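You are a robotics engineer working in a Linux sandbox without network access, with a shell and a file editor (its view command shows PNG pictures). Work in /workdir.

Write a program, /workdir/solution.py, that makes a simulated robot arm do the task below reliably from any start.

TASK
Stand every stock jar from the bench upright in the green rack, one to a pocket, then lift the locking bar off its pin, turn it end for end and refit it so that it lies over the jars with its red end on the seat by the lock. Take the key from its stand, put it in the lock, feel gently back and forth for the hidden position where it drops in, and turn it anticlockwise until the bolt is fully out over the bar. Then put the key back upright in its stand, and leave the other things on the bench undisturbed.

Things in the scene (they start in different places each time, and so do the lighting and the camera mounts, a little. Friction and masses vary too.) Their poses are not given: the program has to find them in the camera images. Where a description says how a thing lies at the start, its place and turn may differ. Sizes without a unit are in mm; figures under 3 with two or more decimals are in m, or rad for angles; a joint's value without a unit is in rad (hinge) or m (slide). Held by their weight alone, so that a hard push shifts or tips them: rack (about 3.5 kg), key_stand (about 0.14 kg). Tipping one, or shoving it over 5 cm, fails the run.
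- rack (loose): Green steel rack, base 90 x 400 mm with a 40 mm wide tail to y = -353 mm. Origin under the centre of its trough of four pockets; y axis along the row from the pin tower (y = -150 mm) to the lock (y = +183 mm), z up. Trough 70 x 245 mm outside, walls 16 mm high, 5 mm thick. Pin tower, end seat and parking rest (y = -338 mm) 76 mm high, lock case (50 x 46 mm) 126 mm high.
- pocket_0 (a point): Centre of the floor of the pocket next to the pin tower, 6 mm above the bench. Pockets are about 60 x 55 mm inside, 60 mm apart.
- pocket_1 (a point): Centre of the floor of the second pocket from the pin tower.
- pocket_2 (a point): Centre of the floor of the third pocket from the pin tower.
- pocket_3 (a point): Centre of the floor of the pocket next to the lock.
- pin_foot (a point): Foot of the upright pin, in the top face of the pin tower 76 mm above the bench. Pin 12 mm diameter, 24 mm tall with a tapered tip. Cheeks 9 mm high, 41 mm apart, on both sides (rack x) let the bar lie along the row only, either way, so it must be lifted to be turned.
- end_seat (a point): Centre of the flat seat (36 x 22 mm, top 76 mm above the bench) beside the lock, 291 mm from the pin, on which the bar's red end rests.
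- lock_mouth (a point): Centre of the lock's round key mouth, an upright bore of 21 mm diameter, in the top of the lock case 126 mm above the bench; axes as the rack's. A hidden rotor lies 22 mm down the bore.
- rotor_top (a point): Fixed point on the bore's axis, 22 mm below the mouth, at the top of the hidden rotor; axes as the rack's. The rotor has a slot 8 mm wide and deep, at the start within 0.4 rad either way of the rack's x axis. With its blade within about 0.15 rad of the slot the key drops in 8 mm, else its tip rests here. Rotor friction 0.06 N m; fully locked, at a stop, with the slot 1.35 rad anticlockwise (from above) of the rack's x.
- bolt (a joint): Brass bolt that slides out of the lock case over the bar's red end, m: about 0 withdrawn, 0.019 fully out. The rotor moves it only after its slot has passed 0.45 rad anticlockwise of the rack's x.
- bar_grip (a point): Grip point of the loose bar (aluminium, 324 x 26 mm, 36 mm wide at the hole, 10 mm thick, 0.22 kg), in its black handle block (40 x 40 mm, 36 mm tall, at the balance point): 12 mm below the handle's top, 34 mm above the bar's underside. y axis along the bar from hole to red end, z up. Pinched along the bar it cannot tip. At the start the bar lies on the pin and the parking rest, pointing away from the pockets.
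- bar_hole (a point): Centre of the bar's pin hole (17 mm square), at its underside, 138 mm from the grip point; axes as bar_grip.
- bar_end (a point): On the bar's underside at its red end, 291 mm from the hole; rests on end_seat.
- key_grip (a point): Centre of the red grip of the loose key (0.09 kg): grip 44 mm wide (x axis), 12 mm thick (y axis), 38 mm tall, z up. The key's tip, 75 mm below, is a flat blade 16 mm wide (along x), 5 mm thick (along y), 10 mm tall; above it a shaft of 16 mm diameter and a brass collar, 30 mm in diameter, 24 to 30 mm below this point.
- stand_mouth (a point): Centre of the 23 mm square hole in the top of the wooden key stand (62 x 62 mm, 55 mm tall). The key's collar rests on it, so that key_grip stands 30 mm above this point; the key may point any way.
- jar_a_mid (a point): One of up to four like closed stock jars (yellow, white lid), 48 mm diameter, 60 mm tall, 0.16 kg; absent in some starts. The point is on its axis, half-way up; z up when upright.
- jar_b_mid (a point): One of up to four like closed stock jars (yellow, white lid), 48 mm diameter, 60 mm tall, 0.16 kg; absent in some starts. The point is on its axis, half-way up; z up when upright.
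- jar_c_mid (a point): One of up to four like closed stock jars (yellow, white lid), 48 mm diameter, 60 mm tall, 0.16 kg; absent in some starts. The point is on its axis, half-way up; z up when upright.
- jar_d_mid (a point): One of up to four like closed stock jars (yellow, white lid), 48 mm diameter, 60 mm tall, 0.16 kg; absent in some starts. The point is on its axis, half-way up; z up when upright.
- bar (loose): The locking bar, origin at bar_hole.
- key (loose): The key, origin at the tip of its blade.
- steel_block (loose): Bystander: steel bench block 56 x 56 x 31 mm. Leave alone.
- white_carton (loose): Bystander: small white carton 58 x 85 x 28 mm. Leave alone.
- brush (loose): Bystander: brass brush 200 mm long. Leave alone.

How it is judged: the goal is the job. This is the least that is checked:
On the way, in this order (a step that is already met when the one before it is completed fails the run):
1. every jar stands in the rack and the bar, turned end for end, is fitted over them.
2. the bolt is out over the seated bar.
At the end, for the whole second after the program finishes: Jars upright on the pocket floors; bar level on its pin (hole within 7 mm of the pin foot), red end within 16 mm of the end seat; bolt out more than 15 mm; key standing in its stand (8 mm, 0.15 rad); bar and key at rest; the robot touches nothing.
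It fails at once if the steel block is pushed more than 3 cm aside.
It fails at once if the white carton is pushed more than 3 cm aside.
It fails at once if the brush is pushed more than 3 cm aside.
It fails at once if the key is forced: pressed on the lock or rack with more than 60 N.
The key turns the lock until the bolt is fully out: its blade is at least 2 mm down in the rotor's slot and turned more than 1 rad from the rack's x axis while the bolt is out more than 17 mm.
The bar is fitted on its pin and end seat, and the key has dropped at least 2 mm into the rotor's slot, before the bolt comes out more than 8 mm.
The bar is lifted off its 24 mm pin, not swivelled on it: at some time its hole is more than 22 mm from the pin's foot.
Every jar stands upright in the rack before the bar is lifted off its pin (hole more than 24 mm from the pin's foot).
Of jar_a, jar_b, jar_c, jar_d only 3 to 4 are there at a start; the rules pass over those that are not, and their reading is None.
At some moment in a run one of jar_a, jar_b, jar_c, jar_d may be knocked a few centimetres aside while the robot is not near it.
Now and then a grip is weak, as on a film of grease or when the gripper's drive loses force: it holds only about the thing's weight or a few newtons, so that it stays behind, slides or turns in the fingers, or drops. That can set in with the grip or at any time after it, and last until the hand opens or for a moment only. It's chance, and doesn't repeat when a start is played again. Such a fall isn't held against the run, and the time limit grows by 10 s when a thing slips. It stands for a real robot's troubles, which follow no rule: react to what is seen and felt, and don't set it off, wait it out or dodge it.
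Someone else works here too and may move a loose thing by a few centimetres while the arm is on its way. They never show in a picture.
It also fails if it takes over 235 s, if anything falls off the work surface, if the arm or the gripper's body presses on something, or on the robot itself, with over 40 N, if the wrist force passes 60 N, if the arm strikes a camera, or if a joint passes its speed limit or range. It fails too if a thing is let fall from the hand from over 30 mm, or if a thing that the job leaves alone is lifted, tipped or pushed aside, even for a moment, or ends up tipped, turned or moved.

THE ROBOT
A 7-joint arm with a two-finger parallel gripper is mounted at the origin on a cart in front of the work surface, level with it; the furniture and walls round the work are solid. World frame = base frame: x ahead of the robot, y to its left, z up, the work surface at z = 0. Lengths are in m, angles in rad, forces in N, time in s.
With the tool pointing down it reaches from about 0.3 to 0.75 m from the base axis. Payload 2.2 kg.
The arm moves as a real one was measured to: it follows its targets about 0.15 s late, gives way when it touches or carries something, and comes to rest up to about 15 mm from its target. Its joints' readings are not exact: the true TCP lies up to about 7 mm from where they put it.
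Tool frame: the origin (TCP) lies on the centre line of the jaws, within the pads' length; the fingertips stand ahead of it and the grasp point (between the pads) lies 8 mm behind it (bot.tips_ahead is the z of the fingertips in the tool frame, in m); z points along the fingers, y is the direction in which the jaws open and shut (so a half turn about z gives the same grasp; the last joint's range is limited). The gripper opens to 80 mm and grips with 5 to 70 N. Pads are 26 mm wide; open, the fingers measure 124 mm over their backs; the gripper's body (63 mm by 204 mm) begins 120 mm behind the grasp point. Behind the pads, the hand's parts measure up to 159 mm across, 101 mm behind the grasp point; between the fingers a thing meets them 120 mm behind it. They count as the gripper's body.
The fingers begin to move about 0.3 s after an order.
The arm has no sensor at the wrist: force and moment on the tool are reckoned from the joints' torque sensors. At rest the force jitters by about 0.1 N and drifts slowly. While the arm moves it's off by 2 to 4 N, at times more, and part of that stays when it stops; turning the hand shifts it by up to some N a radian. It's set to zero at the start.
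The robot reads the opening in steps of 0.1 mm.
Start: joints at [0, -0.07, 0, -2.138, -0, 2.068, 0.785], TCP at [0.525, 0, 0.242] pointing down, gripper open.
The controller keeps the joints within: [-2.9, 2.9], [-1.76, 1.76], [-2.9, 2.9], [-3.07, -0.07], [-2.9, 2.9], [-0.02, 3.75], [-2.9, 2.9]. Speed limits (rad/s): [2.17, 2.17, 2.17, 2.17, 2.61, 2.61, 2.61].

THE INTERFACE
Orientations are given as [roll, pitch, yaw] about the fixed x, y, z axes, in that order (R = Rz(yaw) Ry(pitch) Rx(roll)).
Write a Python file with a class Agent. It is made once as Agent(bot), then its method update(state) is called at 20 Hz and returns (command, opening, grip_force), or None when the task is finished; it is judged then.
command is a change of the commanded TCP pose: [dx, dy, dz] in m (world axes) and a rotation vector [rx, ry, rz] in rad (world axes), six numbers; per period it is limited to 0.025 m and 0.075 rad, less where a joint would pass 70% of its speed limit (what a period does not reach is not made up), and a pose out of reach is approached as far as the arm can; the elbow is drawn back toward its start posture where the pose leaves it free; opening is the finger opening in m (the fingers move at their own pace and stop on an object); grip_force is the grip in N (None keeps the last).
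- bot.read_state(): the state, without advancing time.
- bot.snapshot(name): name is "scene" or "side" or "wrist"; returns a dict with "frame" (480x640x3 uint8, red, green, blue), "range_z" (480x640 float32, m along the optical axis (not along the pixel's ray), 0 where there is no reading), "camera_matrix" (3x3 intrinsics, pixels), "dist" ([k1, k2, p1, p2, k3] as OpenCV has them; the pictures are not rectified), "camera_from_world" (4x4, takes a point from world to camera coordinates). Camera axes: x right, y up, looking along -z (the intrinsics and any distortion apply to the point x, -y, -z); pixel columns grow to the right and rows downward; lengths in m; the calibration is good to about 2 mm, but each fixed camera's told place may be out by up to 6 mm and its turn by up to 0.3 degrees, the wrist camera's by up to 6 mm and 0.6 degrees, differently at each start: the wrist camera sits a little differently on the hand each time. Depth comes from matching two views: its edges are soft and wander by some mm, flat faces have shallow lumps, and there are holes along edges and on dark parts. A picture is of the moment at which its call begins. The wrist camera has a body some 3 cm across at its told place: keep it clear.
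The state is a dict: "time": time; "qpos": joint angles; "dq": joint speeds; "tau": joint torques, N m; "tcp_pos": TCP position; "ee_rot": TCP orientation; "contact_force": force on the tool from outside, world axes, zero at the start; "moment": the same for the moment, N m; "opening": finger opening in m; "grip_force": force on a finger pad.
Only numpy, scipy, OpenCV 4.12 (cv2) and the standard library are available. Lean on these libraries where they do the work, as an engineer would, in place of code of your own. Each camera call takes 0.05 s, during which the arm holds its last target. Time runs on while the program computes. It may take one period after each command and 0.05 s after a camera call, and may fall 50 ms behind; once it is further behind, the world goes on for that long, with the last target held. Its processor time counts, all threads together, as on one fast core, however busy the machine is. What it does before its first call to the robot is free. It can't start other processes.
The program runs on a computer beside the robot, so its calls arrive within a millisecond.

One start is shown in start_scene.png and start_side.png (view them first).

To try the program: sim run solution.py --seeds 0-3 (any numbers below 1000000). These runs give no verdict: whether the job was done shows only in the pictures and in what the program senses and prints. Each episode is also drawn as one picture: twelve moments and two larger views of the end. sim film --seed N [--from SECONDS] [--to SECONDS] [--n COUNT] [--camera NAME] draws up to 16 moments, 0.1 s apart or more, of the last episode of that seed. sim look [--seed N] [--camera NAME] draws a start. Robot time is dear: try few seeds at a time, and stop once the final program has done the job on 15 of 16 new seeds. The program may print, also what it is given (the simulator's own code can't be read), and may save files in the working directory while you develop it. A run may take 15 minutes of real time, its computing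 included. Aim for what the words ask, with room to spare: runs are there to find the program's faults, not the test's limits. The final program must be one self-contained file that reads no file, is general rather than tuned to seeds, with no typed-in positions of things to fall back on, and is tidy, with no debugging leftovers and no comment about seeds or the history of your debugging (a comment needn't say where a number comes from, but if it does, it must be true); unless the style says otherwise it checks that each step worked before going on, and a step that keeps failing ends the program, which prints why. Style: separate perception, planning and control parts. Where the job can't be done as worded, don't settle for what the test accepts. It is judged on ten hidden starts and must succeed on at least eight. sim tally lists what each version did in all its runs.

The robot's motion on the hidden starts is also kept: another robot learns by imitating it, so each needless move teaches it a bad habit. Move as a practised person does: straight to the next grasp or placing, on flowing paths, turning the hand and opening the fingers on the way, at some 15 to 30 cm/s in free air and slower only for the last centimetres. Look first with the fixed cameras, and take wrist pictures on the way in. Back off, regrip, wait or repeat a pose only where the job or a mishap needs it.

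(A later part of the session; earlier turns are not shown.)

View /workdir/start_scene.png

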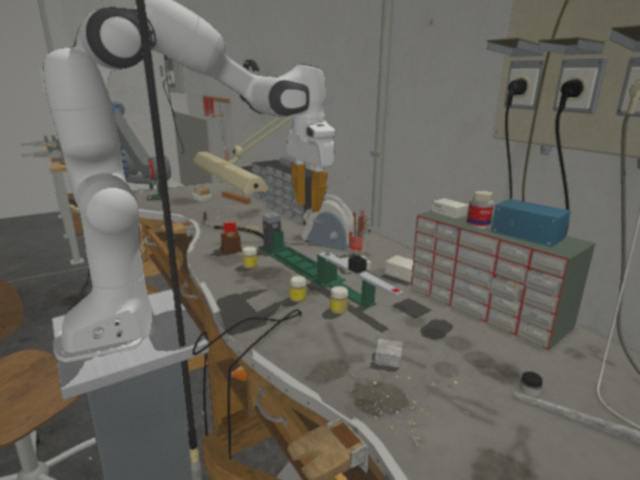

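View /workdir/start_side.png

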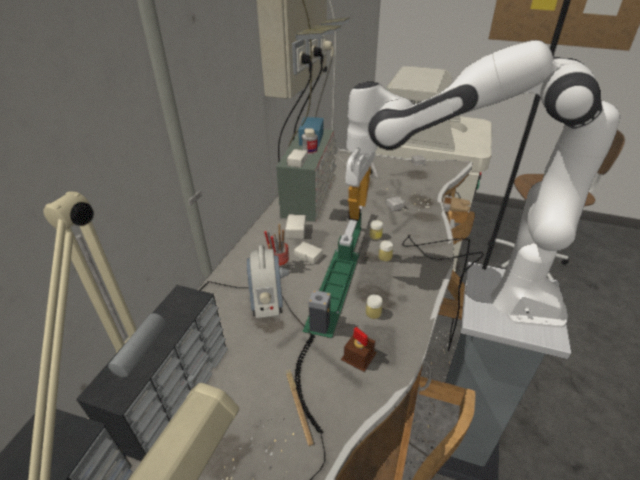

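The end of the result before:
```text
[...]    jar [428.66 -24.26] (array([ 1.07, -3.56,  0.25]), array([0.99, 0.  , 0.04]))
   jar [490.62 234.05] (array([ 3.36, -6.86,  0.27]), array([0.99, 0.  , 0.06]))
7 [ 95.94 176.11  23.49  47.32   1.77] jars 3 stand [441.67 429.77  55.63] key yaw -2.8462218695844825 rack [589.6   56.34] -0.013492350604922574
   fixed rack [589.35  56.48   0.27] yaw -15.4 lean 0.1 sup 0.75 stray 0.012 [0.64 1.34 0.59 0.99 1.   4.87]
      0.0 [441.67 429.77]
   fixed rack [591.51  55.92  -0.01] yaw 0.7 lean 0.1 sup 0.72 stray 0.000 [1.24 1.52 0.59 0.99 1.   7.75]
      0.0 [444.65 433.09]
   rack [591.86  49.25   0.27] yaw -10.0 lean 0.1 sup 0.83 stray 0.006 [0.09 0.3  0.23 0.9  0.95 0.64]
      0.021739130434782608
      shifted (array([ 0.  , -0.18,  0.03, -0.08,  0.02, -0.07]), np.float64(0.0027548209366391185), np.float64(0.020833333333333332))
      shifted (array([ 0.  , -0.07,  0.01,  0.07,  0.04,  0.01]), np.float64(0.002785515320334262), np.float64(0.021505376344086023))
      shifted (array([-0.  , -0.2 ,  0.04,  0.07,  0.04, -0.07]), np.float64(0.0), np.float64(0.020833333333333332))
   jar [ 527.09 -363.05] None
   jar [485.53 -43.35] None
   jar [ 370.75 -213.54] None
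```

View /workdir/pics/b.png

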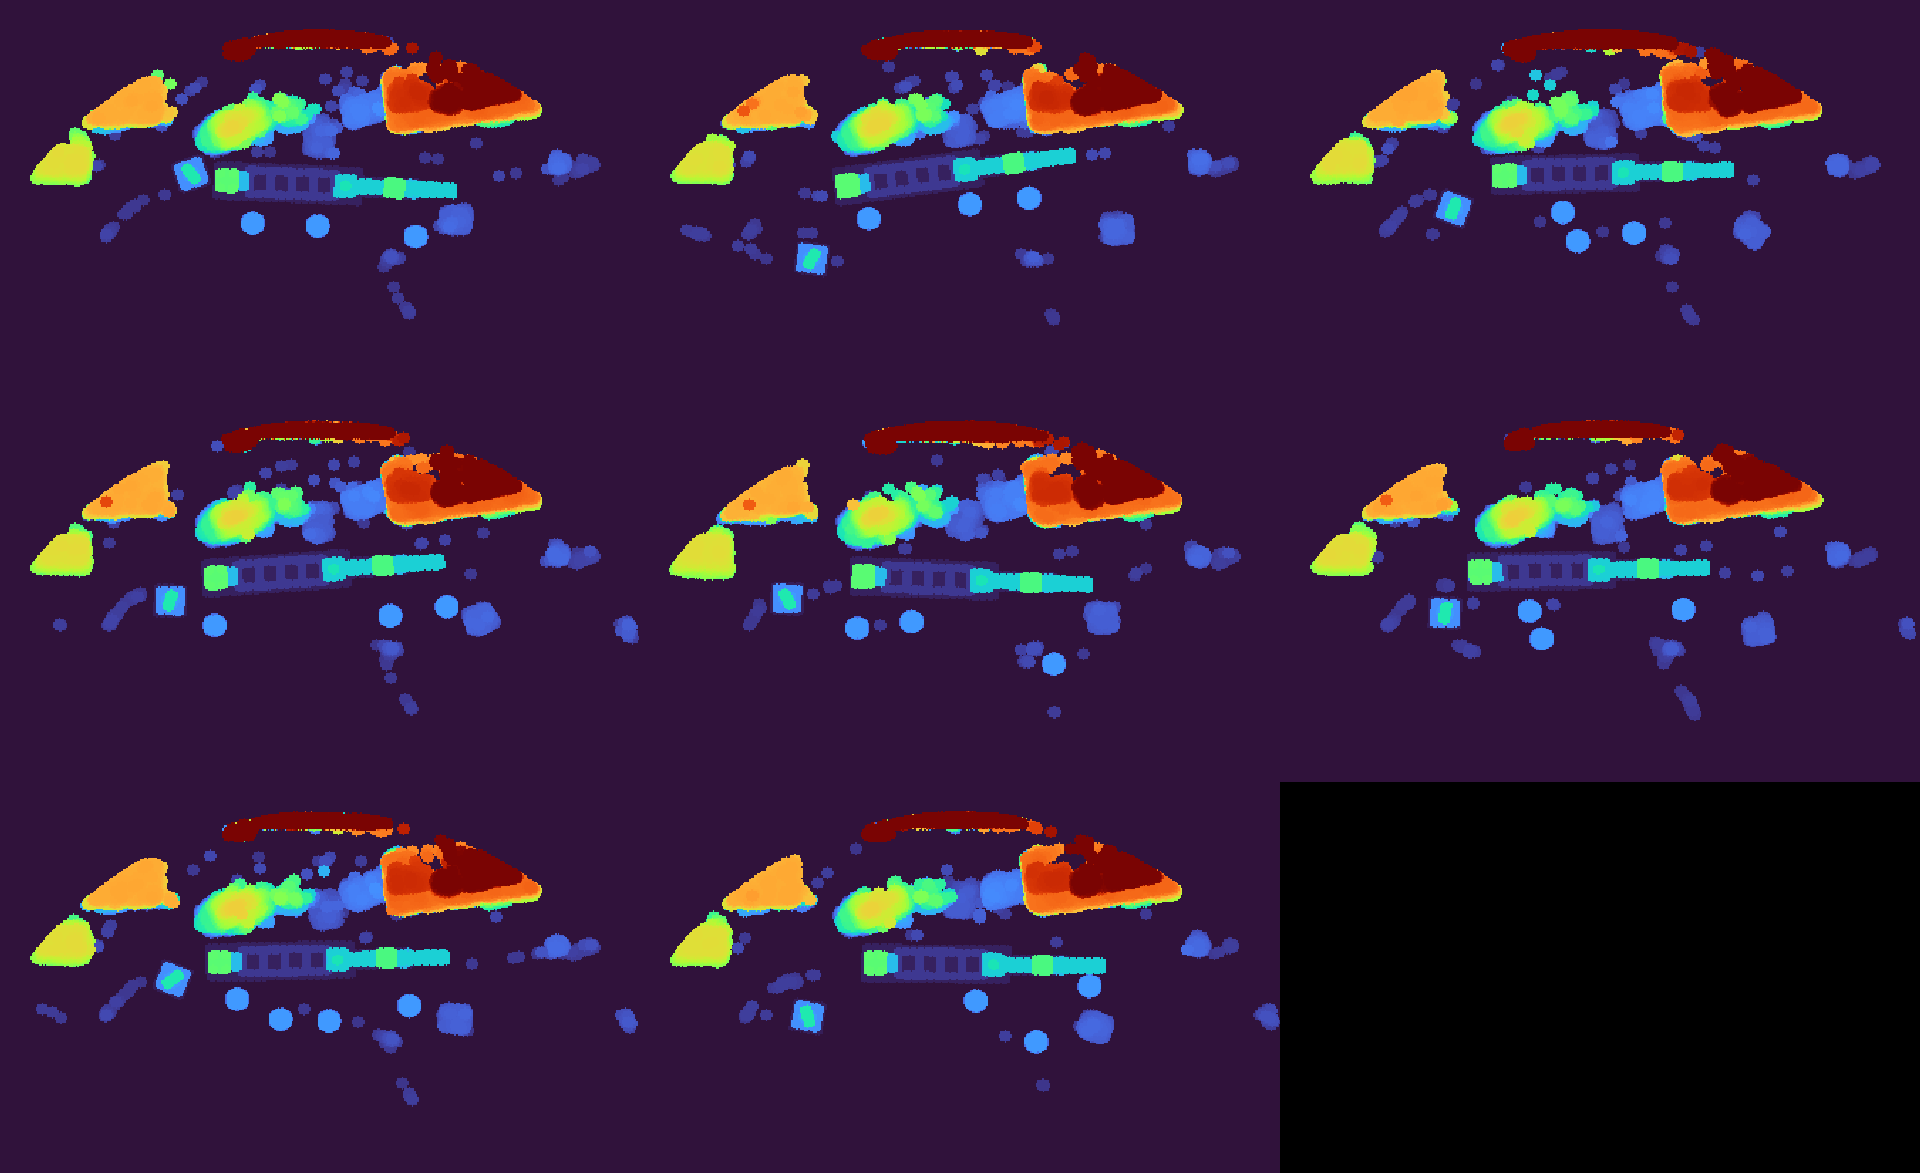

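```bash
cd /workdir; python3 - <<'E'
s=open('parts/1_shapes.py').read()
s=s.replace('''        self.sparse_skin = thinned(self.skin, 300)
''','''        distance, gradient = self.distance(self.skin)
        self.skin -= np.maximum(distance, 0)[:, None] * gradient        # round off the bevelled edges
        self.sparse_skin = thinned(self.skin, 300)
''')
open('parts/1_shapes.py','w').write(s)
s=open('parts/2b_find.py').read()
s=s.replace('''    if fit and fit.good:
        return fit
    points, colours = points_about(view, shape, pose, np.array''','''    if fit and fit.good:
        return fit
    if fit is None and view.seen_through(apply(pose, shape.sparse_skin)) < 0.5:
        return None         # its place is hidden, not empty
    points, colours = points_about(view, shape, pose, np.array''')
open('parts/2b_find.py','w').write(s)
E
cat > parts/3b_plan.py <<'E'
# ---- clearances and paths ---------------------------------------------------

HEADROOM = 0.010        # kept between the hand, or its load, and what it passes over


def hand_points(opening):
    """Points on the fingers, the gripper's body, the camera and the wrist, in the tool frame."""
    fingers = [(x, side * (opening / 2 + share * (0.006 + 0.3 * (TIPS - z))), z)
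               for x in (-PAD_HALF, 0, PAD_HALF) for side in (-1, 1) for share in (0, 0.5, 1)
               for z in (TIPS, -0.005, -0.025, -0.05, -0.075, -0.1)]
    body = [(x, y, z) for x in (-0.032, 0.032) for y in np.linspace(-0.102, 0.102, 9) for z in (-0.11, -0.15, -0.19)]
    camera = [(x, y, z) for x in (0.055, 0.1) for y in (-0.022, 0, 0.022) for z in (-0.15, -0.195)]
    wrist = [(0.06 * np.cos(a), 0.06 * np.sin(a), z) for a in np.arange(8) * np.pi / 4 for z in (-0.23, -0.27, -0.31)]
    return np.array(fingers + body + camera + wrist)


def lowest_height(stance, body, obstacles):
    """The TCP height at which these tool-frame points would just touch something."""
    points = apply(stance_pose(stance), body)
    return stance[2] + np.max(obstacles.at(points) - points[:, 2])


def reachable(stance):
    """Whether the arm can take this stance with room in every joint."""
    joints, target = START_JOINTS.copy(), stance_pose(stance)
    joints[0] = np.arctan2(stance[1], stance[0])
    joints[6] += joints[0] - stance[5]
    free = [0, 1, 3, 4, 5, 6]       # the controller draws the third joint back to zero
    for _ in range(12):
        pose, jacobian, _ = kinematics(joints)
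        miss = twist_between(pose, target)
        if norm(miss) < 0.002:
            return bool(np.all((joints > JOINT_LOW + 0.12) & (joints < JOINT_HIGH - 0.12)))
        step = np.linalg.lstsq(jacobian[:, free], miss, rcond=0.01)[0]
        joints[free] += step / max(1.0, norm(step) / 0.6)
    return False


def freest(stances, body, obstacles):
    """The first reachable stance at which the body stands clear; else the one most nearly clear."""
    overlaps = [max(lowest_height(stance, body, obstacles) + 0.002 - stance[2], 0) for stance in stances]
    for index in np.argsort(overlaps, kind="stable"):
        if reachable(stances[index]):
            return stances[index]
    raise Mishap("the place is out of the arm's reach")


Hop = namedtuple("Hop", "strokes arrival")


def plan_hop(start, goal, time, entry, body, obstacles):
    """Overlapping strokes up, across and down that carry the body clear of the obstacles.

    The hand comes straight down over the last `entry` of height; arrival is when that begins.
    """
    shares = np.linspace(0, 1, 25)
    shares = shares ** 2 * (3 - 2 * shares)
    delta = (goal - start) * [1, 1, 0, 1, 1, 1]
    length = norm(delta[:2])
    sweep = length + 0.06 * norm(delta[3:])
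    moving = (shares * sweep > 0.002) & ((1 - shares) * sweep > 0.002)
    options = []
    for bend in (0.0, 0.15, -0.15, 0.3, -0.3) if length > 0.08 else (0.0,):
        bow = bend * np.array([-delta[1], delta[0]])
        stances = start + shares[:, None] * delta
        stances[:, :2] += (4 * shares * (1 - shares))[:, None] * bow
        floor = np.array([lowest_height(stance, body, obstacles) + HEADROOM for stance in stances])
        floor = np.max([floor, np.r_[floor[1:], 0], np.r_[0, floor[:-1]]], 0)
        floor[shares > 0.5] = np.maximum(floor[shares > 0.5], goal[2] + entry)
        floor[~moving] = -1.0
        radius = np.hypot(stances[:, 0], stances[:, 1])
        if bend == 0 or 0.33 < radius.min() and radius.max() < 0.74:
            options.append((floor.max() + 0.12 * abs(bend), bow, floor))
            if floor.max() <= max(start[2], goal[2] + entry, floor[moving][[0, -1]].max() if moving.any() else 0):
                break
    _, bow, floor = min(options, key=lambda option: option[0])
    cruise = max(start[2], max(floor.max(), goal[2] + entry) + min(0.1 * length, 0.015))

    up, across = Stroke(rise(cruise - start[2]), time), Stroke(delta, time, bow=bow)
    down = Stroke(rise(goal[2] - cruise), time)

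    def clear(*vertical):
        times = np.arange(across.start, across.end, 0.025)
        heights = start[2] + sum(stroke.at(times)[:, 2] for stroke in vertical)
        return np.all(heights >= floor[np.searchsorted(shares, across.progress(times) - 1e-9).clip(0, 24)] - 1e-4)

    while not clear(up) and across.start < up.end:
        across.start += PERIOD
    down.start = max(time if cruise == start[2] else up.end - up.ramp, across.end - down.duration)
    while not clear(up, down) and down.start < across.end:
        down.start += PERIOD
    times = np.arange(down.start, down.end + PERIOD, 0.025)
    low = cruise + down.at(times)[:, 2] < goal[2] + entry + 1e-3
    return Hop([up, across, down], max(across.end, times[low.argmax()]))


# ---- grasps -----------------------------------------------------------------

Grasp = namedtuple("Grasp", "shape name height width opening force entry")

# height: of the TCP over the thing's origin; entry: the straight way down onto it
JAR_GRASP = Grasp(JAR, "jar", 0.004, 0.048, 0.074, 30.0, 0.047)
BAR_GRASP = Grasp(BAR, "bar", -0.006, 0.040, 0.066, 50.0, 0.040)
KEY_GRASP = Grasp(KEY, "key", -0.005, 0.012, 0.038, 45.0, 0.046)


def grasp_stance(grasp, pose, yaw):
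    """The stance that takes a standing thing from above, the jaws at this yaw."""
    return np.r_[pose[:3, 3] + UP * grasp.height, 0.0, 0.0, yaw]


def placing_stance(target, held, near_yaw):
    """The stance that brings a thing, held at this pose in the tool frame, to a target pose."""
    return pose_stance(target @ inverse(held), near_yaw)


def across_row(rack):
    """The yaw at which the jaws open across the row, clear of the neighbouring pockets."""
    return np.pi / 2 + wrap(yaw_of(rack), np.pi)


def next_jar(scene):
    """A loose jar and the pocket for it: short carries, working from the lock to the bar."""
    pockets = [number for number in range(len(POCKETS)) if number not in scene.racked]
    if not pockets:
        raise Mishap("there is a loose jar but no free pocket")
    along = np.array([apply(inverse(scene.rack), jar[:3, 3])[1] for jar in scene.loose])
    jars, chosen = linear_sum_assignment((along[:, None] - POCKETS[pockets, 1]) ** 2)
    first = along[jars].argmax()
    return jars[first], pockets[chosen[first]]


E
cat > parts/4b_skills.py <<'E'

class Load:
    """The thing in the hand, and its pose in the tool frame."""

    def __init__(self, grasp, held, width):
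        self.grasp, self.held, self.width = grasp, held, width


class Hand:
    """Guarded moves. Each is a generator that yields once for every control period."""

    def __init__(self, bot, arm, cameras, scene):
        self.bot, self.arm, self.cameras, self.scene = bot, arm, cameras, scene
        self.load = None
        self.recent_force = deque([0.0], maxlen=6)

    def watch(self):
        """Called every period: raises Mishap if the load is lost or the hand strikes something."""
        arm = self.arm
        self.recent_force.append(arm.force[2])
        if self.load and arm.opening < self.load.width - 0.006:
            name, self.load = self.load.grasp.name, None
            raise Mishap(f"the {name} slipped out of the fingers")

    def wait(self, duration, until=lambda: False):
        end = self.arm.time + duration
        while self.arm.time < end - 1e-6:
            if until():
                return True
            yield
        return until()

    def wait_for_path(self, early=0.0):
        yield from self.wait(self.arm.path.end - early - self.arm.time)

    def look(self):
        """A wrist picture. The target leads beforehand, as it is held during the exposure."""
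        self.arm.extra_lead = PERIOD / 2
        yield
        self.arm.extra_lead = 0.0
        view = self.cameras.wrist()
        self.arm.sense(self.bot.read_state())
        return view

    def survey(self):
        views = [self.cameras.fixed(name) for name in ("side", "scene")]
        self.arm.sense(self.bot.read_state())
        return views

    def move(self, delta, early=0.0, **limits):
        """Add a stroke that begins as the path ends, or a little before."""
        path = self.arm.path
        stroke = Stroke(delta, max(self.arm.time, path.end - early), **limits)
        path.add(stroke)
        return stroke

    def stop_here(self):
        """End the path at the hand's present height, so that it presses no further."""
        arm = self.arm
        stance = arm.path.at(arm.time - arm.LAG)
        stance[2] = arm.stance[2]
        arm.path = Path(stance)

    def body(self):
        points = hand_points(self.load.width if self.load else self.arm.opening_order)
        if self.load:
            points = np.vstack([points, apply(self.load.held, self.load.grasp.shape.sparse_skin)])
        return points

    def travel(self, goal, entry, aim, leads=(1.0, 0.45)):
        """Hop to a stance, correcting it from wrist pictures taken these times before arrival.

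        aim(view) gives the stance anew, or None if the picture does not show enough. Returns,
        with the path still running, once the last picture has borne the stance out.
        """
        arm, unseen = self.arm, 0
        for _ in range(5):
            hop = plan_hop(arm.path.goal, goal + rise(0.05 * unseen), arm.time, entry,
                           self.body(), self.scene.obstacles())
            arm.path.add(*hop.strokes)
            for lead in leads if not unseen else (-0.1,):
                if lead != leads[-1] and lead > 0 and hop.arrival - lead < arm.time:
                    continue
                yield from self.wait(hop.arrival - lead - PERIOD - arm.time)
                seen = aim((yield from self.look()))
                if seen is not None:
                    goal, shift = seen, seen - arm.path.goal
                    if max(norm(shift[:3]), 0.04 * norm(shift[3:])) > 0.004 + 0.014 * max(lead, 0):
                        break
                    arm.path.add(Stroke(shift, arm.time, speed=0.03 / max(lead, 0.45), turn_speed=0.8))
            else:
                if seen is not None:
                    return
            unseen = unseen + 1 if seen is None else 0
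            if unseen > 2:
                break
            arm.path.halt(arm.time)
        raise Mishap("the wrist camera does not show what the hand is going for")

    def take(self, grasp, pose):
        """Close the fingers as the hand comes down about a thing, and check the grip."""
        arm, rest = self.arm, np.mean(self.recent_force)
        if (yield from self.wait(arm.path.end - 0.35 - arm.time, lambda: arm.force[2] > rest + 9)):
            self.stop_here()
            raise Mishap(f"a finger came down on the {grasp.name}")
        arm.opening_order, arm.grip_order = 0.0, grasp.force
        firm = yield from self.wait(1.6, lambda: arm.grip_force > 0.6 * grasp.force
                                    and arm.opening < grasp.width + 0.003 and arm.time > arm.path.end)
        if not firm or arm.opening < grasp.width - 0.006:
            raise Mishap(f"no firm grip on the {grasp.name} "
                         f"({arm.opening * 1000:.0f} mm, {arm.grip_force:.0f} N)")
        held = inverse(arm.pose) @ pose
        held[1, 3] = 0.0        # the jaws centre the thing and square it to the pads
        axis = unit(held[:3, 2] * [1, 0, 1])
        side = np.array([0.0, -1.0 if grasp.shape is not BAR or held[1, 1] < 0 else 1.0, 0.0])
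        held[:3, :3] = np.c_[np.cross(side, axis), side, axis]
        self.load = Load(grasp, held, arm.opening)

    def check_load(self, view):
        """Measure how the load lies in the fingers; it may have slid or turned."""
        load = self.load
        for doubt, reaches in (([0.004, 0.0005, 0.004, 0.002, 0.008, 0.002], (0.005, 0.002)),
                               ([0.020, 0.0005, 0.020, 0.002, 0.400, 0.002], (0.02, 0.012, 0.008, 0.005, 0.002))):
            fit = fit_shape(view, load.grasp.shape, view.hand @ load.held, np.array(doubt), reaches)
            if fit and fit.good:
                load.held = inverse(view.hand) @ fit.pose
                return True
        return False

    def lower(self, depth, speed, limit, tolerance=0.0012):
        """Go on down slowly once the hand is in line. Returns how far short a contact stopped it."""
        arm = self.arm
        yield from self.wait_for_path(early=0.16)
        yield from self.wait(1.0, lambda: norm((arm.stance - arm.path.goal)[:2]) < tolerance)
        bottom, rest = arm.path.goal[2] - depth, np.median(self.recent_force)
        stroke = Stroke(rise(-depth - 0.002), arm.time, speed=speed)
        arm.path.add(stroke)
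        yield from self.wait(stroke.end + 0.1 - arm.time,
                             lambda: min(list(self.recent_force)[-2:]) > rest + limit)
        self.stop_here()
        return arm.stance[2] - bottom

    def let_go(self):
        """Order the fingers open; returns the pose at which the load is left."""
        load, self.load = self.load, None
        self.arm.opening_order = min(load.width + 0.024, 0.08)
        return self.arm.pose @ load.held

    def wait_until_open(self):
        arm = self.arm
        if not (yield from self.wait(1.5, lambda: arm.opening > arm.opening_order - 0.016)):
            raise Mishap("the fingers do not open")

    def press(self, force, rest):
        """One period of pressing down with a set force."""
        self.arm.path.origin[2] -= PERIOD * np.clip(0.004 * (force - (self.arm.force[2] - rest)), -0.02, 0.02)
        yield


E
cat > parts/5_job.py <<'E'
# =============================================================================
# JOB
# =============================================================================

class Job:
    """The steps of the job. Each is a generator, and raises Mishap if it did not work."""

    def __init__(self, hand):
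        self.hand, self.arm, self.scene = hand, hand.arm, hand.scene
        self.slot_angle = 0.0       # where the lock's slot is thought to be, from the rack's x axis
        self.locked = False

    def run(self):
        scene = self.scene
        self.see_rack(self.hand.cameras.wrist())
        while scene.loose or len(scene.racked) < scene.jar_count:
            yield from self.persist("racking a jar", self.rack_jar)
        yield from self.persist("turning the bar", self.turn_bar)
        yield from self.persist("working the lock", self.work_lock)
        self.hand.move(rise(0.06))
        yield from self.hand.wait_for_path(early=-0.1)

    def persist(self, name, step, tries=5):
        for _ in range(tries):
            try:
                return (yield from step())
            except Mishap as mishap:
                reason = mishap
                print(f"{self.arm.time:.1f} s, {name}: {reason}")
                yield from self.recover()
        raise GiveUp(f"{name} failed {tries} times; last: {reason}")

    def recover(self):
        hand, arm = self.hand, self.arm
        arm.stiff[:], arm.extra_lead = 1.0, 0.0
        arm.path.halt(arm.time)
        if hand.load is None:
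            arm.opening_order = 0.074
            yield from hand.wait(1.2)
            self.scene.count_jars(hand.survey())
        else:
            hand.move(rise(0.015))
            yield from hand.wait_for_path()

    def see_rack(self, view):
        fit = track(view, RACK, self.scene.rack, np.array([0.005, 0.005, 0.0007, 0.001, 0.001, 0.01]))
        if fit:
            self.scene.move_rack(fit.pose)
        return fit is not None

    # ---- jars ---------------------------------------------------------------

    def rack_jar(self):
        hand, scene = self.hand, self.scene
        if hand.load is None:
            if not scene.loose:
                raise Mishap("a jar is missing")
            index, self.pocket = next_jar(scene)
            yield from self.pick_jar(index)
        yield from self.place_jar(self.pocket)

    def pick_jar(self, index):
        hand, scene = self.hand, self.scene
        self.arm.opening_order = JAR_GRASP.opening

        def stance():
            jar = scene.loose[index]
            yaws = across_row(scene.rack) + np.array([0, -1, 1, -2, 2, -3, 3, -4, 4, -5, 5, -6]) * np.pi / 12
            return freest([grasp_stance(JAR_GRASP, jar, yaw) for yaw in yaws], hand.body(), scene.obstacles(without=jar))

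        def aim(view):
            fit = track(view, JAR, scene.loose[index], STANDING * [1, 1, 1, 1, 1, 0.01])
            if fit is None:
                return None
            scene.loose[index] = fit.pose
            return stance()

        yield from hand.travel(stance(), JAR_GRASP.entry, aim)
        yield from hand.take(JAR_GRASP, scene.loose.pop(index))

    def place_jar(self, pocket):
        hand, scene, hover = self.hand, self.scene, WALL_HEIGHT + 0.006

        def stance():
            yaw = across_row(scene.rack)
            return placing_stance(upright(scene.pocket(pocket) + UP * (JAR_HALF + hover), yaw), hand.load.held, yaw)

        def aim(view):
            return stance() if self.see_rack(view) & hand.check_load(view) else None

        yield from hand.travel(stance(), 0.015, aim)
        short = yield from hand.lower(hover, speed=0.05, limit=4.0, tolerance=0.002)
        if short > 0.005:
            raise Mishap("the jar caught on the pocket's wall")
        jar = hand.let_go()
        scene.racked[pocket] = jar
        scene.count_jars(hand.survey())
        scene.jar_count = max(scene.jar_count, len(scene.loose) + len(scene.racked))
        yield from hand.wait_until_open()
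        fit = fit_shape((yield from hand.look()), JAR, jar, np.array([0.005, 0.005, 0.005, 0.2, 0.2, 0.002]))
        if not (fit and fit.good and lean_of(fit.pose) < 0.1 and fit.pose[2, 3] < POCKETS[0, 2] + JAR_HALF + 0.003):
            del scene.racked[pocket]
            raise Mishap("the jar does not stand on the pocket's floor")

    # ---- bar ----------------------------------------------------------------

    def turn_bar(self):
        if self.hand.load is None:
            yield from self.pick_bar()
        yield from self.fit_bar()

    def pick_bar(self):
        hand, scene = self.hand, self.scene
        self.arm.opening_order = BAR_GRASP.opening

        def stance():
            return grasp_stance(BAR_GRASP, scene.bar, wrap(yaw_of(scene.bar), np.pi))

        def aim(view):
            self.see_rack(view)
            fit = track(view, BAR, scene.bar, np.array([0.005, 0.005, 0.002, 0.005, 0.005, 0.03]))
            if fit is None:
                return None
            scene.bar = fit.pose
            return stance()

        yield from hand.travel(stance(), BAR_GRASP.entry, aim)
        yield from hand.take(BAR_GRASP, scene.bar)
        scene.bar = None

    def fit_bar(self):
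        hand, scene, hover = self.hand, self.scene, PIN_HEIGHT + 0.005

        def stance():
            return placing_stance(displaced(scene.rack @ BAR_FITTED, rise(hover)), hand.load.held, np.pi)

        def aim(view):
            return stance() if self.see_rack(view) & hand.check_load(view) else None

        yield from hand.travel(stance(), 0.02, aim, leads=(0.7, 0.1))
        short = yield from hand.lower(hover, speed=0.045, limit=7.0)
        if short > 0.004:
            raise Mishap("the bar caught on its way down the pin")
        scene.bar = hand.let_go()
        yield from hand.wait_until_open()
        view = yield from hand.look()
        fit = fit_shape(view, BAR, scene.bar, np.array([0.005, 0.005, 0.005, 0.05, 0.05, 0.05]))
        if fit and fit.good:
            scene.bar = fit.pose
        hole, end = apply(inverse(scene.rack) @ scene.bar, [BAR_HOLE, BAR_END])
        if not (fit and fit.good) or norm(hole - PIN_FOOT) > 0.005 or norm(end - END_SEAT) > 0.009:
            raise Mishap("the bar does not lie on its pin and seat")

    # ---- key ----------------------------------------------------------------

    def work_lock(self):
        if self.hand.load is None:
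            yield from self.pick_key()
        if not self.locked:
            rest = yield from self.insert_key()
            yield from self.feel_for_slot(rest)
            yield from self.turn_key(rest)
        yield from self.return_key()

    def pick_key(self):
        hand, scene, arm = self.hand, self.scene, self.arm
        arm.opening_order = KEY_GRASP.opening
        middle = (arm.path.goal[5] + yaw_of(scene.rack)) / 2
        yaw = middle + wrap(yaw_of(scene.key) - middle, np.pi)

        def stance():
            return grasp_stance(KEY_GRASP, scene.key, yaw + wrap(yaw_of(scene.key) - yaw, np.pi))

        def aim(view):
            stand = track(view, STAND, scene.stand)
            if stand:
                scene.key = make_pose(scene.key[:3, 3] + (stand.pose - scene.stand)[:3, 3], scene.key[:3, :3])
                scene.stand = stand.pose
            fit = find_upright_key(view, scene.key[:3, 3])
            if fit is None:
                return None
            scene.key = fit.pose
            return stance()

        yield from hand.travel(stance(), KEY_GRASP.entry, aim)
        yield from hand.take(KEY_GRASP, scene.key)
        scene.key = None

    def key_stance(self, tip, yaw):
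        """The stance that holds the key upright at this yaw with its tip at a place."""
        return placing_stance(upright(tip - KEY_TIP, yaw), self.hand.load.held, yaw)

    def key_depth(self):
        """How far the key's tip is below the lock's mouth."""
        return apply(self.scene.rack, LOCK_MOUTH)[2] - apply(self.arm.pose @ self.hand.load.held, KEY_TIP)[2]

    def key_angle(self):
        return wrap(self.arm.stance[5] - yaw_of(self.scene.rack))

    def start_key_turn(self, angle, speed, early=0.0):
        """Turn the key about its own axis to this angle from the rack's x axis."""
        goal = self.key_stance(apply(self.scene.rack, LOCK_MOUTH), yaw_of(self.scene.rack) + angle)
        return self.hand.move((goal - self.arm.path.goal) * [1, 1, 0, 1, 1, 1], early, turn_speed=speed)

    def insert_key(self):
        hand, scene, hover = self.hand, self.scene, 0.005

        def stance():
            return self.key_stance(apply(scene.rack, LOCK_MOUTH) + UP * hover, yaw_of(scene.rack) + self.slot_angle)

        def aim(view):
            return stance() if self.see_rack(view) & hand.check_load(view) else None

        yield from hand.travel(stance(), 0.005, aim, leads=(0.7, 0.1))
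        rest = np.median(hand.recent_force)
        short = yield from hand.lower(hover + ROTOR_DEPTH - 0.001, speed=0.035, limit=5.0)
        if short > 0.004:
            raise Mishap("the key caught on the lock's mouth")
        return rest

    def feel_for_slot(self, rest):
        hand, arm = self.hand, self.arm
        arm.stiff[2] = 0.0

        def dropped():
            return self.key_depth() > ROTOR_DEPTH + 0.0035

        for _ in range(6):
            yield from hand.press(4.0, rest)
        for swing in (-0.35, 0.35, -0.55, 0.6):
            stroke = self.start_key_turn(self.slot_angle + swing, 0.55)
            while arm.time < stroke.end:
                if dropped():
                    arm.path.halt(arm.time, 0.15)
                    return
                yield from hand.press(4.0, rest)
        raise Mishap("the key does not drop into the slot")

    def turn_key(self, rest):
        hand, arm = self.hand, self.arm
        stop = LOCKED_ANGLE + BLADE_PLAY
        stroke = self.start_key_turn(stop - 0.12, 1.0, early=0.15)
        moments = deque(maxlen=8)
        while arm.time < stroke.end - 0.15:
            moments.append(arm.moment[2])
            yield from hand.press(3.0, rest)
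        arm.stiff[5] = 0.0
        stroke, free = self.start_key_turn(stop + 0.2, 0.2, early=0.2), np.median(moments)
        while arm.moment[2] > free - 0.3:
            if arm.time > stroke.end:
                raise Mishap("the key turned without meeting the stop")
            yield from hand.press(3.0, rest)
        arm.path = Path(arm.stance)
        arm.stiff[:] = 1.0
        self.locked = True

    def return_key(self):
        hand, scene, hover = self.hand, self.scene, 0.006
        yaw = self.arm.path.goal[5] - 0.06
        self.arm.path.add(Stroke([0, 0, 0, 0, 0, -0.06], self.arm.time))

        def stance():
            return self.key_stance(scene.stand[:3, 3] + UP * hover, yaw)

        def aim(view):
            fit = track(view, STAND, scene.stand)
            if fit:
                scene.stand = fit.pose
            return stance() if hand.check_load(view) and fit else None

        yield from hand.travel(stance(), 0.01, aim, leads=(0.7, 0.25))
        short = yield from hand.lower(hover - KEY_TIP[2] - KEY_OVER_STAND, speed=0.06, limit=4.0, tolerance=0.0015)
        if short > 0.005:
            raise Mishap("the key caught on the stand")
        scene.key = hand.let_go()
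        yield from hand.wait_until_open()
        fit = find_upright_key((yield from hand.look()), scene.key[:3, 3])
        if fit is None or norm(fit.pose[:3, 3] - scene.stand[:3, 3] - UP * KEY_OVER_STAND) > 0.006:
            raise Mishap("the key does not stand in its stand")


class Agent:
    def __init__(self, bot):
        self.bot = bot
        calibration = Calibration()
        self.arm, self.cameras = Arm(bot.read_state(), calibration), Cameras(bot, calibration)
        self.hand = None
        self.steps = self.work()

    def work(self):
        scene = Scene([self.cameras.fixed(name) for name in ("side", "scene")], self.arm.joints)
        self.hand = Hand(self.bot, self.arm, self.cameras, scene)
        yield from Job(self.hand).run()

    def update(self, state):
        self.arm.sense(state)
        try:
            try:
                if self.hand:
                    self.hand.watch()
            except Mishap as mishap:
                self.steps.throw(mishap)
            else:
                next(self.steps)
        except StopIteration:
            print(f"{self.arm.time:.1f} s: the job is done")
            return None
        except (GiveUp, Mishap) as reason:
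            print(f"{self.arm.time:.1f} s: giving up: {reason}")
            return None
        return self.arm.command(), self.arm.opening_order, self.arm.grip_order
E
sed -i 's/from collections import namedtuple/from collections import deque, namedtuple/' parts/0_head.py
python3 - <<'E'
s=open('/workdir/parts/5_job.py').read()
s=s.replace("        self.see_rack(self.hand.cameras.wrist())\n","        self.see_rack((yield from self.hand.look()))\n")
open('/workdir/parts/5_job.py','w').write(s)
E
cat > dev/logger.py <<'E'


# ---- development logging ----
import pickle as _pk, time as _tm, traceback as _tb, os as _os
_FITS=[]; _fit=fit_shape
_NAMES={id(RACK):'RACK',id(JAR):'JAR',id(BAR):'BAR',id(KEY):'KEY',id(STAND):'STAND'}
_SHOTS=[]
def fit_shape(view,shape,*a,**k):
    f=_fit(view,shape,*a,**k); _FITS.append((len(_SHOTS)-1,_NAMES.get(id(shape),'?'),a[0],None if f is None else tuple(f),view.pose,view.hand)); return f
class _Bot:
    def __init__(s,b): s.b=b
    def read_state(s): return s.b.read_state()
    def snapshot(s,n):
        st=s.b.read_state(); d=s.b.snapshot(n); _SHOTS.append(dict(d,state=st,name=n)); return d
_Agent=Agent
class Agent(_Agent):
    def __init__(s,bot): super().__init__(_Bot(bot)); s.log=[]
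    def where(s):
        g=s.steps; n=[]
        while g is not None and hasattr(g,'gi_code'): n.append(g.gi_code.co_name); g=g.gi_yieldfrom
        return '/'.join(n[3:])
    def update(s,st):
        t=_tm.process_time(); a=s.arm; ref=a.path.at(st['time']-a.LAG)
        try: r=super().update(st)
        except Exception: _tb.print_exc(); print(_tb.format_exc()); r=None
        p,J,_=kinematics(st['qpos']); here=pose_stance(displaced(p,J@a.calibration.joint_offsets),ref[5])
        s.log.append(dict(st,ref=ref,here=here,cmd=np.zeros(6) if r is None else r[0],cpu=_tm.process_time()-t,where=s.where(),order=a.opening_order))
        if r is None or st['time']>_TMAX:
            k=int(_SHOTS[0]['camera_from_world'][0,3]*1e6)%100000
            fn='/workdir/data/run_%d.pkl'%k; _pk.dump((s.log,_SHOTS,_FITS),open(fn,'wb')); print(fn); return None
        return r
_TMAX=170
E
cat > dev/build.sh <<'E'
cd /workdir; cat parts/[0-9]*.py > solution.py; cat solution.py dev/logger.py > dev/run.py
E
sh dev/build.sh; sed -i 's/^_TMAX=170/_TMAX=75/' dev/run.py; sim run dev/run.py --seeds 0
```

```text
seed 0: stopped at 74.03 s: the program stopped with an error, or used up its computing time (74.03 s, 0.07 s of it while the program computed)
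  peaks (forces smoothed over 0.04 s; joint_speed as a share of its limit): {'wrist_N': 14.8, 'joint_speed': 0.63}; upsets: ['jar_a knocked at 45.2 s']
  printed:
    Traceback (most recent call last):
      File "/workdir/dev/run.py", line 1586, in update
        fn='/workdir/data/run_%d.pkl'%k; _pk.dump((s.log,_SHOTS,_FITS),open(fn,'wb')); print(fn); return None
                                         ~~~~~~~~^^^^^^^^^^^^^^^^^^^^^^^^^^^^^^^^^^^^
    OSError: [Errno 27] File too large
    33.7 s, working the lock: the key turned without meeting the stop
    44.4 s, working the lock: the key does not drop into the slot
    54.1 s, working the lock: the key does not drop into the slot
    63.7 s, working the lock: the key does not drop into the slot
    73.5 s, working the lock: the key does not drop into the slot
    74.0 s: giving up: working the lock failed 5 times; last: the key does not drop into the slot
seed 0 drawn, picture: /workdir/pics/film_10_0.png
1 run
```

View /workdir/pics/film_10_0.png

```bash
cd /workdir; ls -la data; df -h . | tail -1; rm data/run_*; python3 - <<'E'
s=open('dev/logger.py').read()
s=s.replace("""_pk.dump((s.log,_SHOTS,_FITS),open(fn,'wb')); print(fn); return None""","""_pk.dump((s.log,len(_SHOTS),_FITS),open(fn,'wb')); print(fn)
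            for i in range(0,len(_SHOTS),20): _pk.dump([dict(d,range_z=(np.minimum(d['range_z'],3)*2e4+.5).astype(np.uint16)) for d in _SHOTS[i:i+20]],open(fn+'.%d'%(i//20),'wb'))
            return None""")
open('dev/logger.py','w').write(s)
E
cat >> dev/util.py <<'E'
def load(k):
    import glob,os
    fn=max(glob.glob('data/run_*.pkl'),key=os.path.getmtime) if k in (None,'last') else f'data/run_{k}.pkl'
    log,n,fits=pickle.load(open(fn,'rb')); shots=[]
    for i in range((n+19)//20): shots+=pickle.load(open(fn+'.%d'%i,'rb'))
    for s in shots: s['range_z']=s['range_z'].astype(np.float32)/2e4
    return log,shots,fits
E
cat > dev/pl.py <<'E'
import sys
from util import *
log,shots,fits=load(sys.argv[1]); a,b=(float(x) for x in sys.argv[2:4]) if len(sys.argv)>2 else (0,999)
log=[l for l in log if a<=l['time']<=b]; g=lambda k:np.array([l[k] for l in log]); t=g('time'); e=(g('here')-g('ref'))*1000
v=np.gradient(g('here'),t,axis=0)
plot([('z, yaw/20',t,np.c_[g('here')[:,2],g('ref')[:,2],g('here')[:,5]/20]),('vel, speed',t,np.c_[v[:,:3],np.linalg.norm(v[:,:3],axis=1)]),('err mm',t,np.clip(e[:,:3],-6,6)),('rot err',t,np.clip(e[:,3:],-30,30)),('F',t,g('contact_force')),('Mz',t,g('moment')[:,2]),('open,order,grip',t,np.c_[g('opening')*1000,g('order')*1000,g('grip_force')]),('cpu',t,np.minimum(g('cpu'),.2))],'pics/a.png',H=190)
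w=None
for l in log:
    if l['where']!=w: w=l['where']; print('%.2f'%l['time'],w.split('/',1)[-1],end=' | ')
E
sh dev/build.sh; sed -i 's/^_TMAX=170/_TMAX=36/' dev/run.py; sim run dev/run.py --seeds 0; python3 dev/pl.py last
```

View /workdir/pics/a.png

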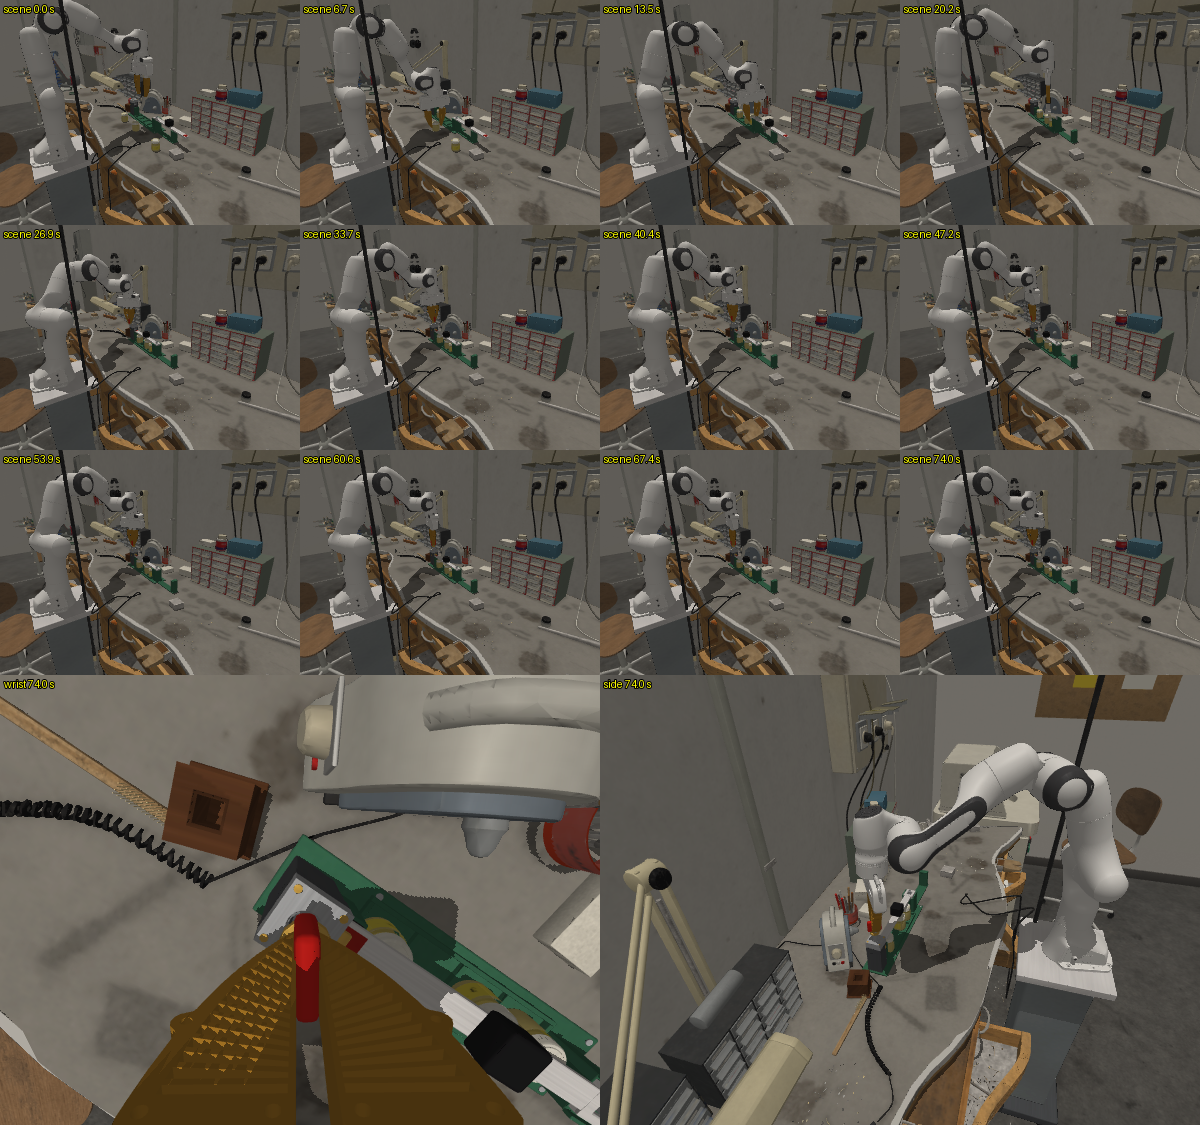

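```text
total 201260
drwxr-xr-x 2 agent agent     4096 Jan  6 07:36 .
drwxr-xr-x 6 agent agent     4096 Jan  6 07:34 ..
-rw-r--r-- 1 agent agent 44010880 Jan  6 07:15 explore.pkl
-rw-r--r-- 1 agent agent   284916 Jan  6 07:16 joint.pkl
-rw-r--r-- 1 agent agent 67108864 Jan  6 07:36 run_70098.pkl
-rw-r--r-- 1 agent agent 43028948 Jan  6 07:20 shots_cal.pkl
-rw-r--r-- 1 agent agent  6453413 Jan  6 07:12 start_0.pkl
-rw-r--r-- 1 agent agent  6453413 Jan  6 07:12 start_1.pkl
-rw-r--r-- 1 agent agent  6453413 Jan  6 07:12 start_2.pkl
-rw-r--r-- 1 agent agent  6453413 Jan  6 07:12 start_3.pkl
-rw-r--r-- 1 agent agent  6453413 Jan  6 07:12 start_4.pkl
-rw-r--r-- 1 agent agent  6453413 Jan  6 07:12 start_5.pkl
-rw-r--r-- 1 agent agent  6453413 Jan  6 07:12 start_6.pkl
-rw-r--r-- 1 agent agent  6453413 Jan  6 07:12 start_7.pkl
/dev/vda        252G  2.1G   80G   3% /
seed 0: ran (37.33 s, 0.08 s of it while the program computed)
  peaks (forces smoothed over 0.04 s; joint_speed as a share of its limit): {'wrist_N': 10.55, 'joint_speed': 0.64}
  printed:
    30.0 s, working the lock: the key caught on the lock's mouth
    36.0 s, working the lock: the key turned without meeting the stop
    /workdir/data/run_70098.pkl
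seed 0 drawn, picture: /workdir/pics/film_11_0.png
1 run
0.00  | 0.23 pick_jar/travel/wait | 0.88 pick_jar/travel/look | 0.93 pick_jar/travel/wait | 1.43 pick_jar/travel/look | 1.48 pick_jar/travel/wait | 2.03 pick_jar/travel/look | 2.18 pick_jar/take/wait | 3.08 place_jar/travel/wait | 3.53 place_jar/travel/look | 3.58 place_jar/lower/wait_for_path/wait | 3.93 place_jar/lower/wait | 4.78 place_jar/wait_until_open/wait | 5.33 place_jar/look | 5.38 pick_jar/travel/wait | 5.78 pick_jar/travel/look | 5.83 pick_jar/travel/wait | 6.33 pick_jar/travel/look | 6.38 pick_jar/take/wait | 7.33 place_jar/travel/wait | 7.78 place_jar/travel/look | 7.83 place_jar/lower/wait_for_path/wait | 8.23 place_jar/lower/wait | 9.03 place_jar/wait_until_open/wait | 9.58 place_jar/look | 9.63 pick_jar/travel/wait | 10.58 pick_jar/travel/look | 10.63 pick_jar/travel/wait | 11.13 pick_jar/travel/look | 11.18 pick_jar/take/wait | 12.13 place_jar/travel/wait | 12.73 place_jar/travel/look | 12.78 place_jar/travel/wait | 13.28 place_jar/travel/look | 13.33 place_jar/lower/wait_for_path/wait | 13.83 place_jar/lower/wait | 14.93 place_jar/wait_until_open/wait | 15.48 place_jar/look | 15.53 pick_bar/travel/wait | 16.43 pick_bar/travel/look | 16.48 pick_bar/travel/wait | 16.98 pick_bar/travel/look | 17.03 pick_bar/take/wait | 17.93 fit_bar/travel/wait | 20.43 fit_bar/travel/look | 20.48 fit_bar/travel/wait | 21.03 fit_bar/travel/look | 21.08 fit_bar/lower/wait_for_path/wait | 21.23 fit_bar/lower/wait | 23.18 fit_bar/wait_until_open/wait | 23.63 fit_bar/look | 23.68 pick_key/travel/wait | 25.33 pick_key/travel/look | 25.38 pick_key/travel/wait | 25.88 pick_key/travel/look | 25.93 pick_key/take/wait | 26.93 insert_key/travel/wait | 27.48 insert_key/travel/look | 27.53 insert_key/travel/wait | 28.08 insert_key/travel/look | 28.13 insert_key/lower/wait_for_path/wait | 28.28 insert_key/lower/wait | 29.98 wait_for_path/wait | 30.53 insert_key/travel/wait | 30.63 insert_key/travel/look | 30.68 insert_key/lower/wait_for_path/wait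 | 30.83 insert_key/lower/wait | 31.88 feel_for_slot/press | 32.48 turn_key/press | 36.03 wait_for_path/wait |
```

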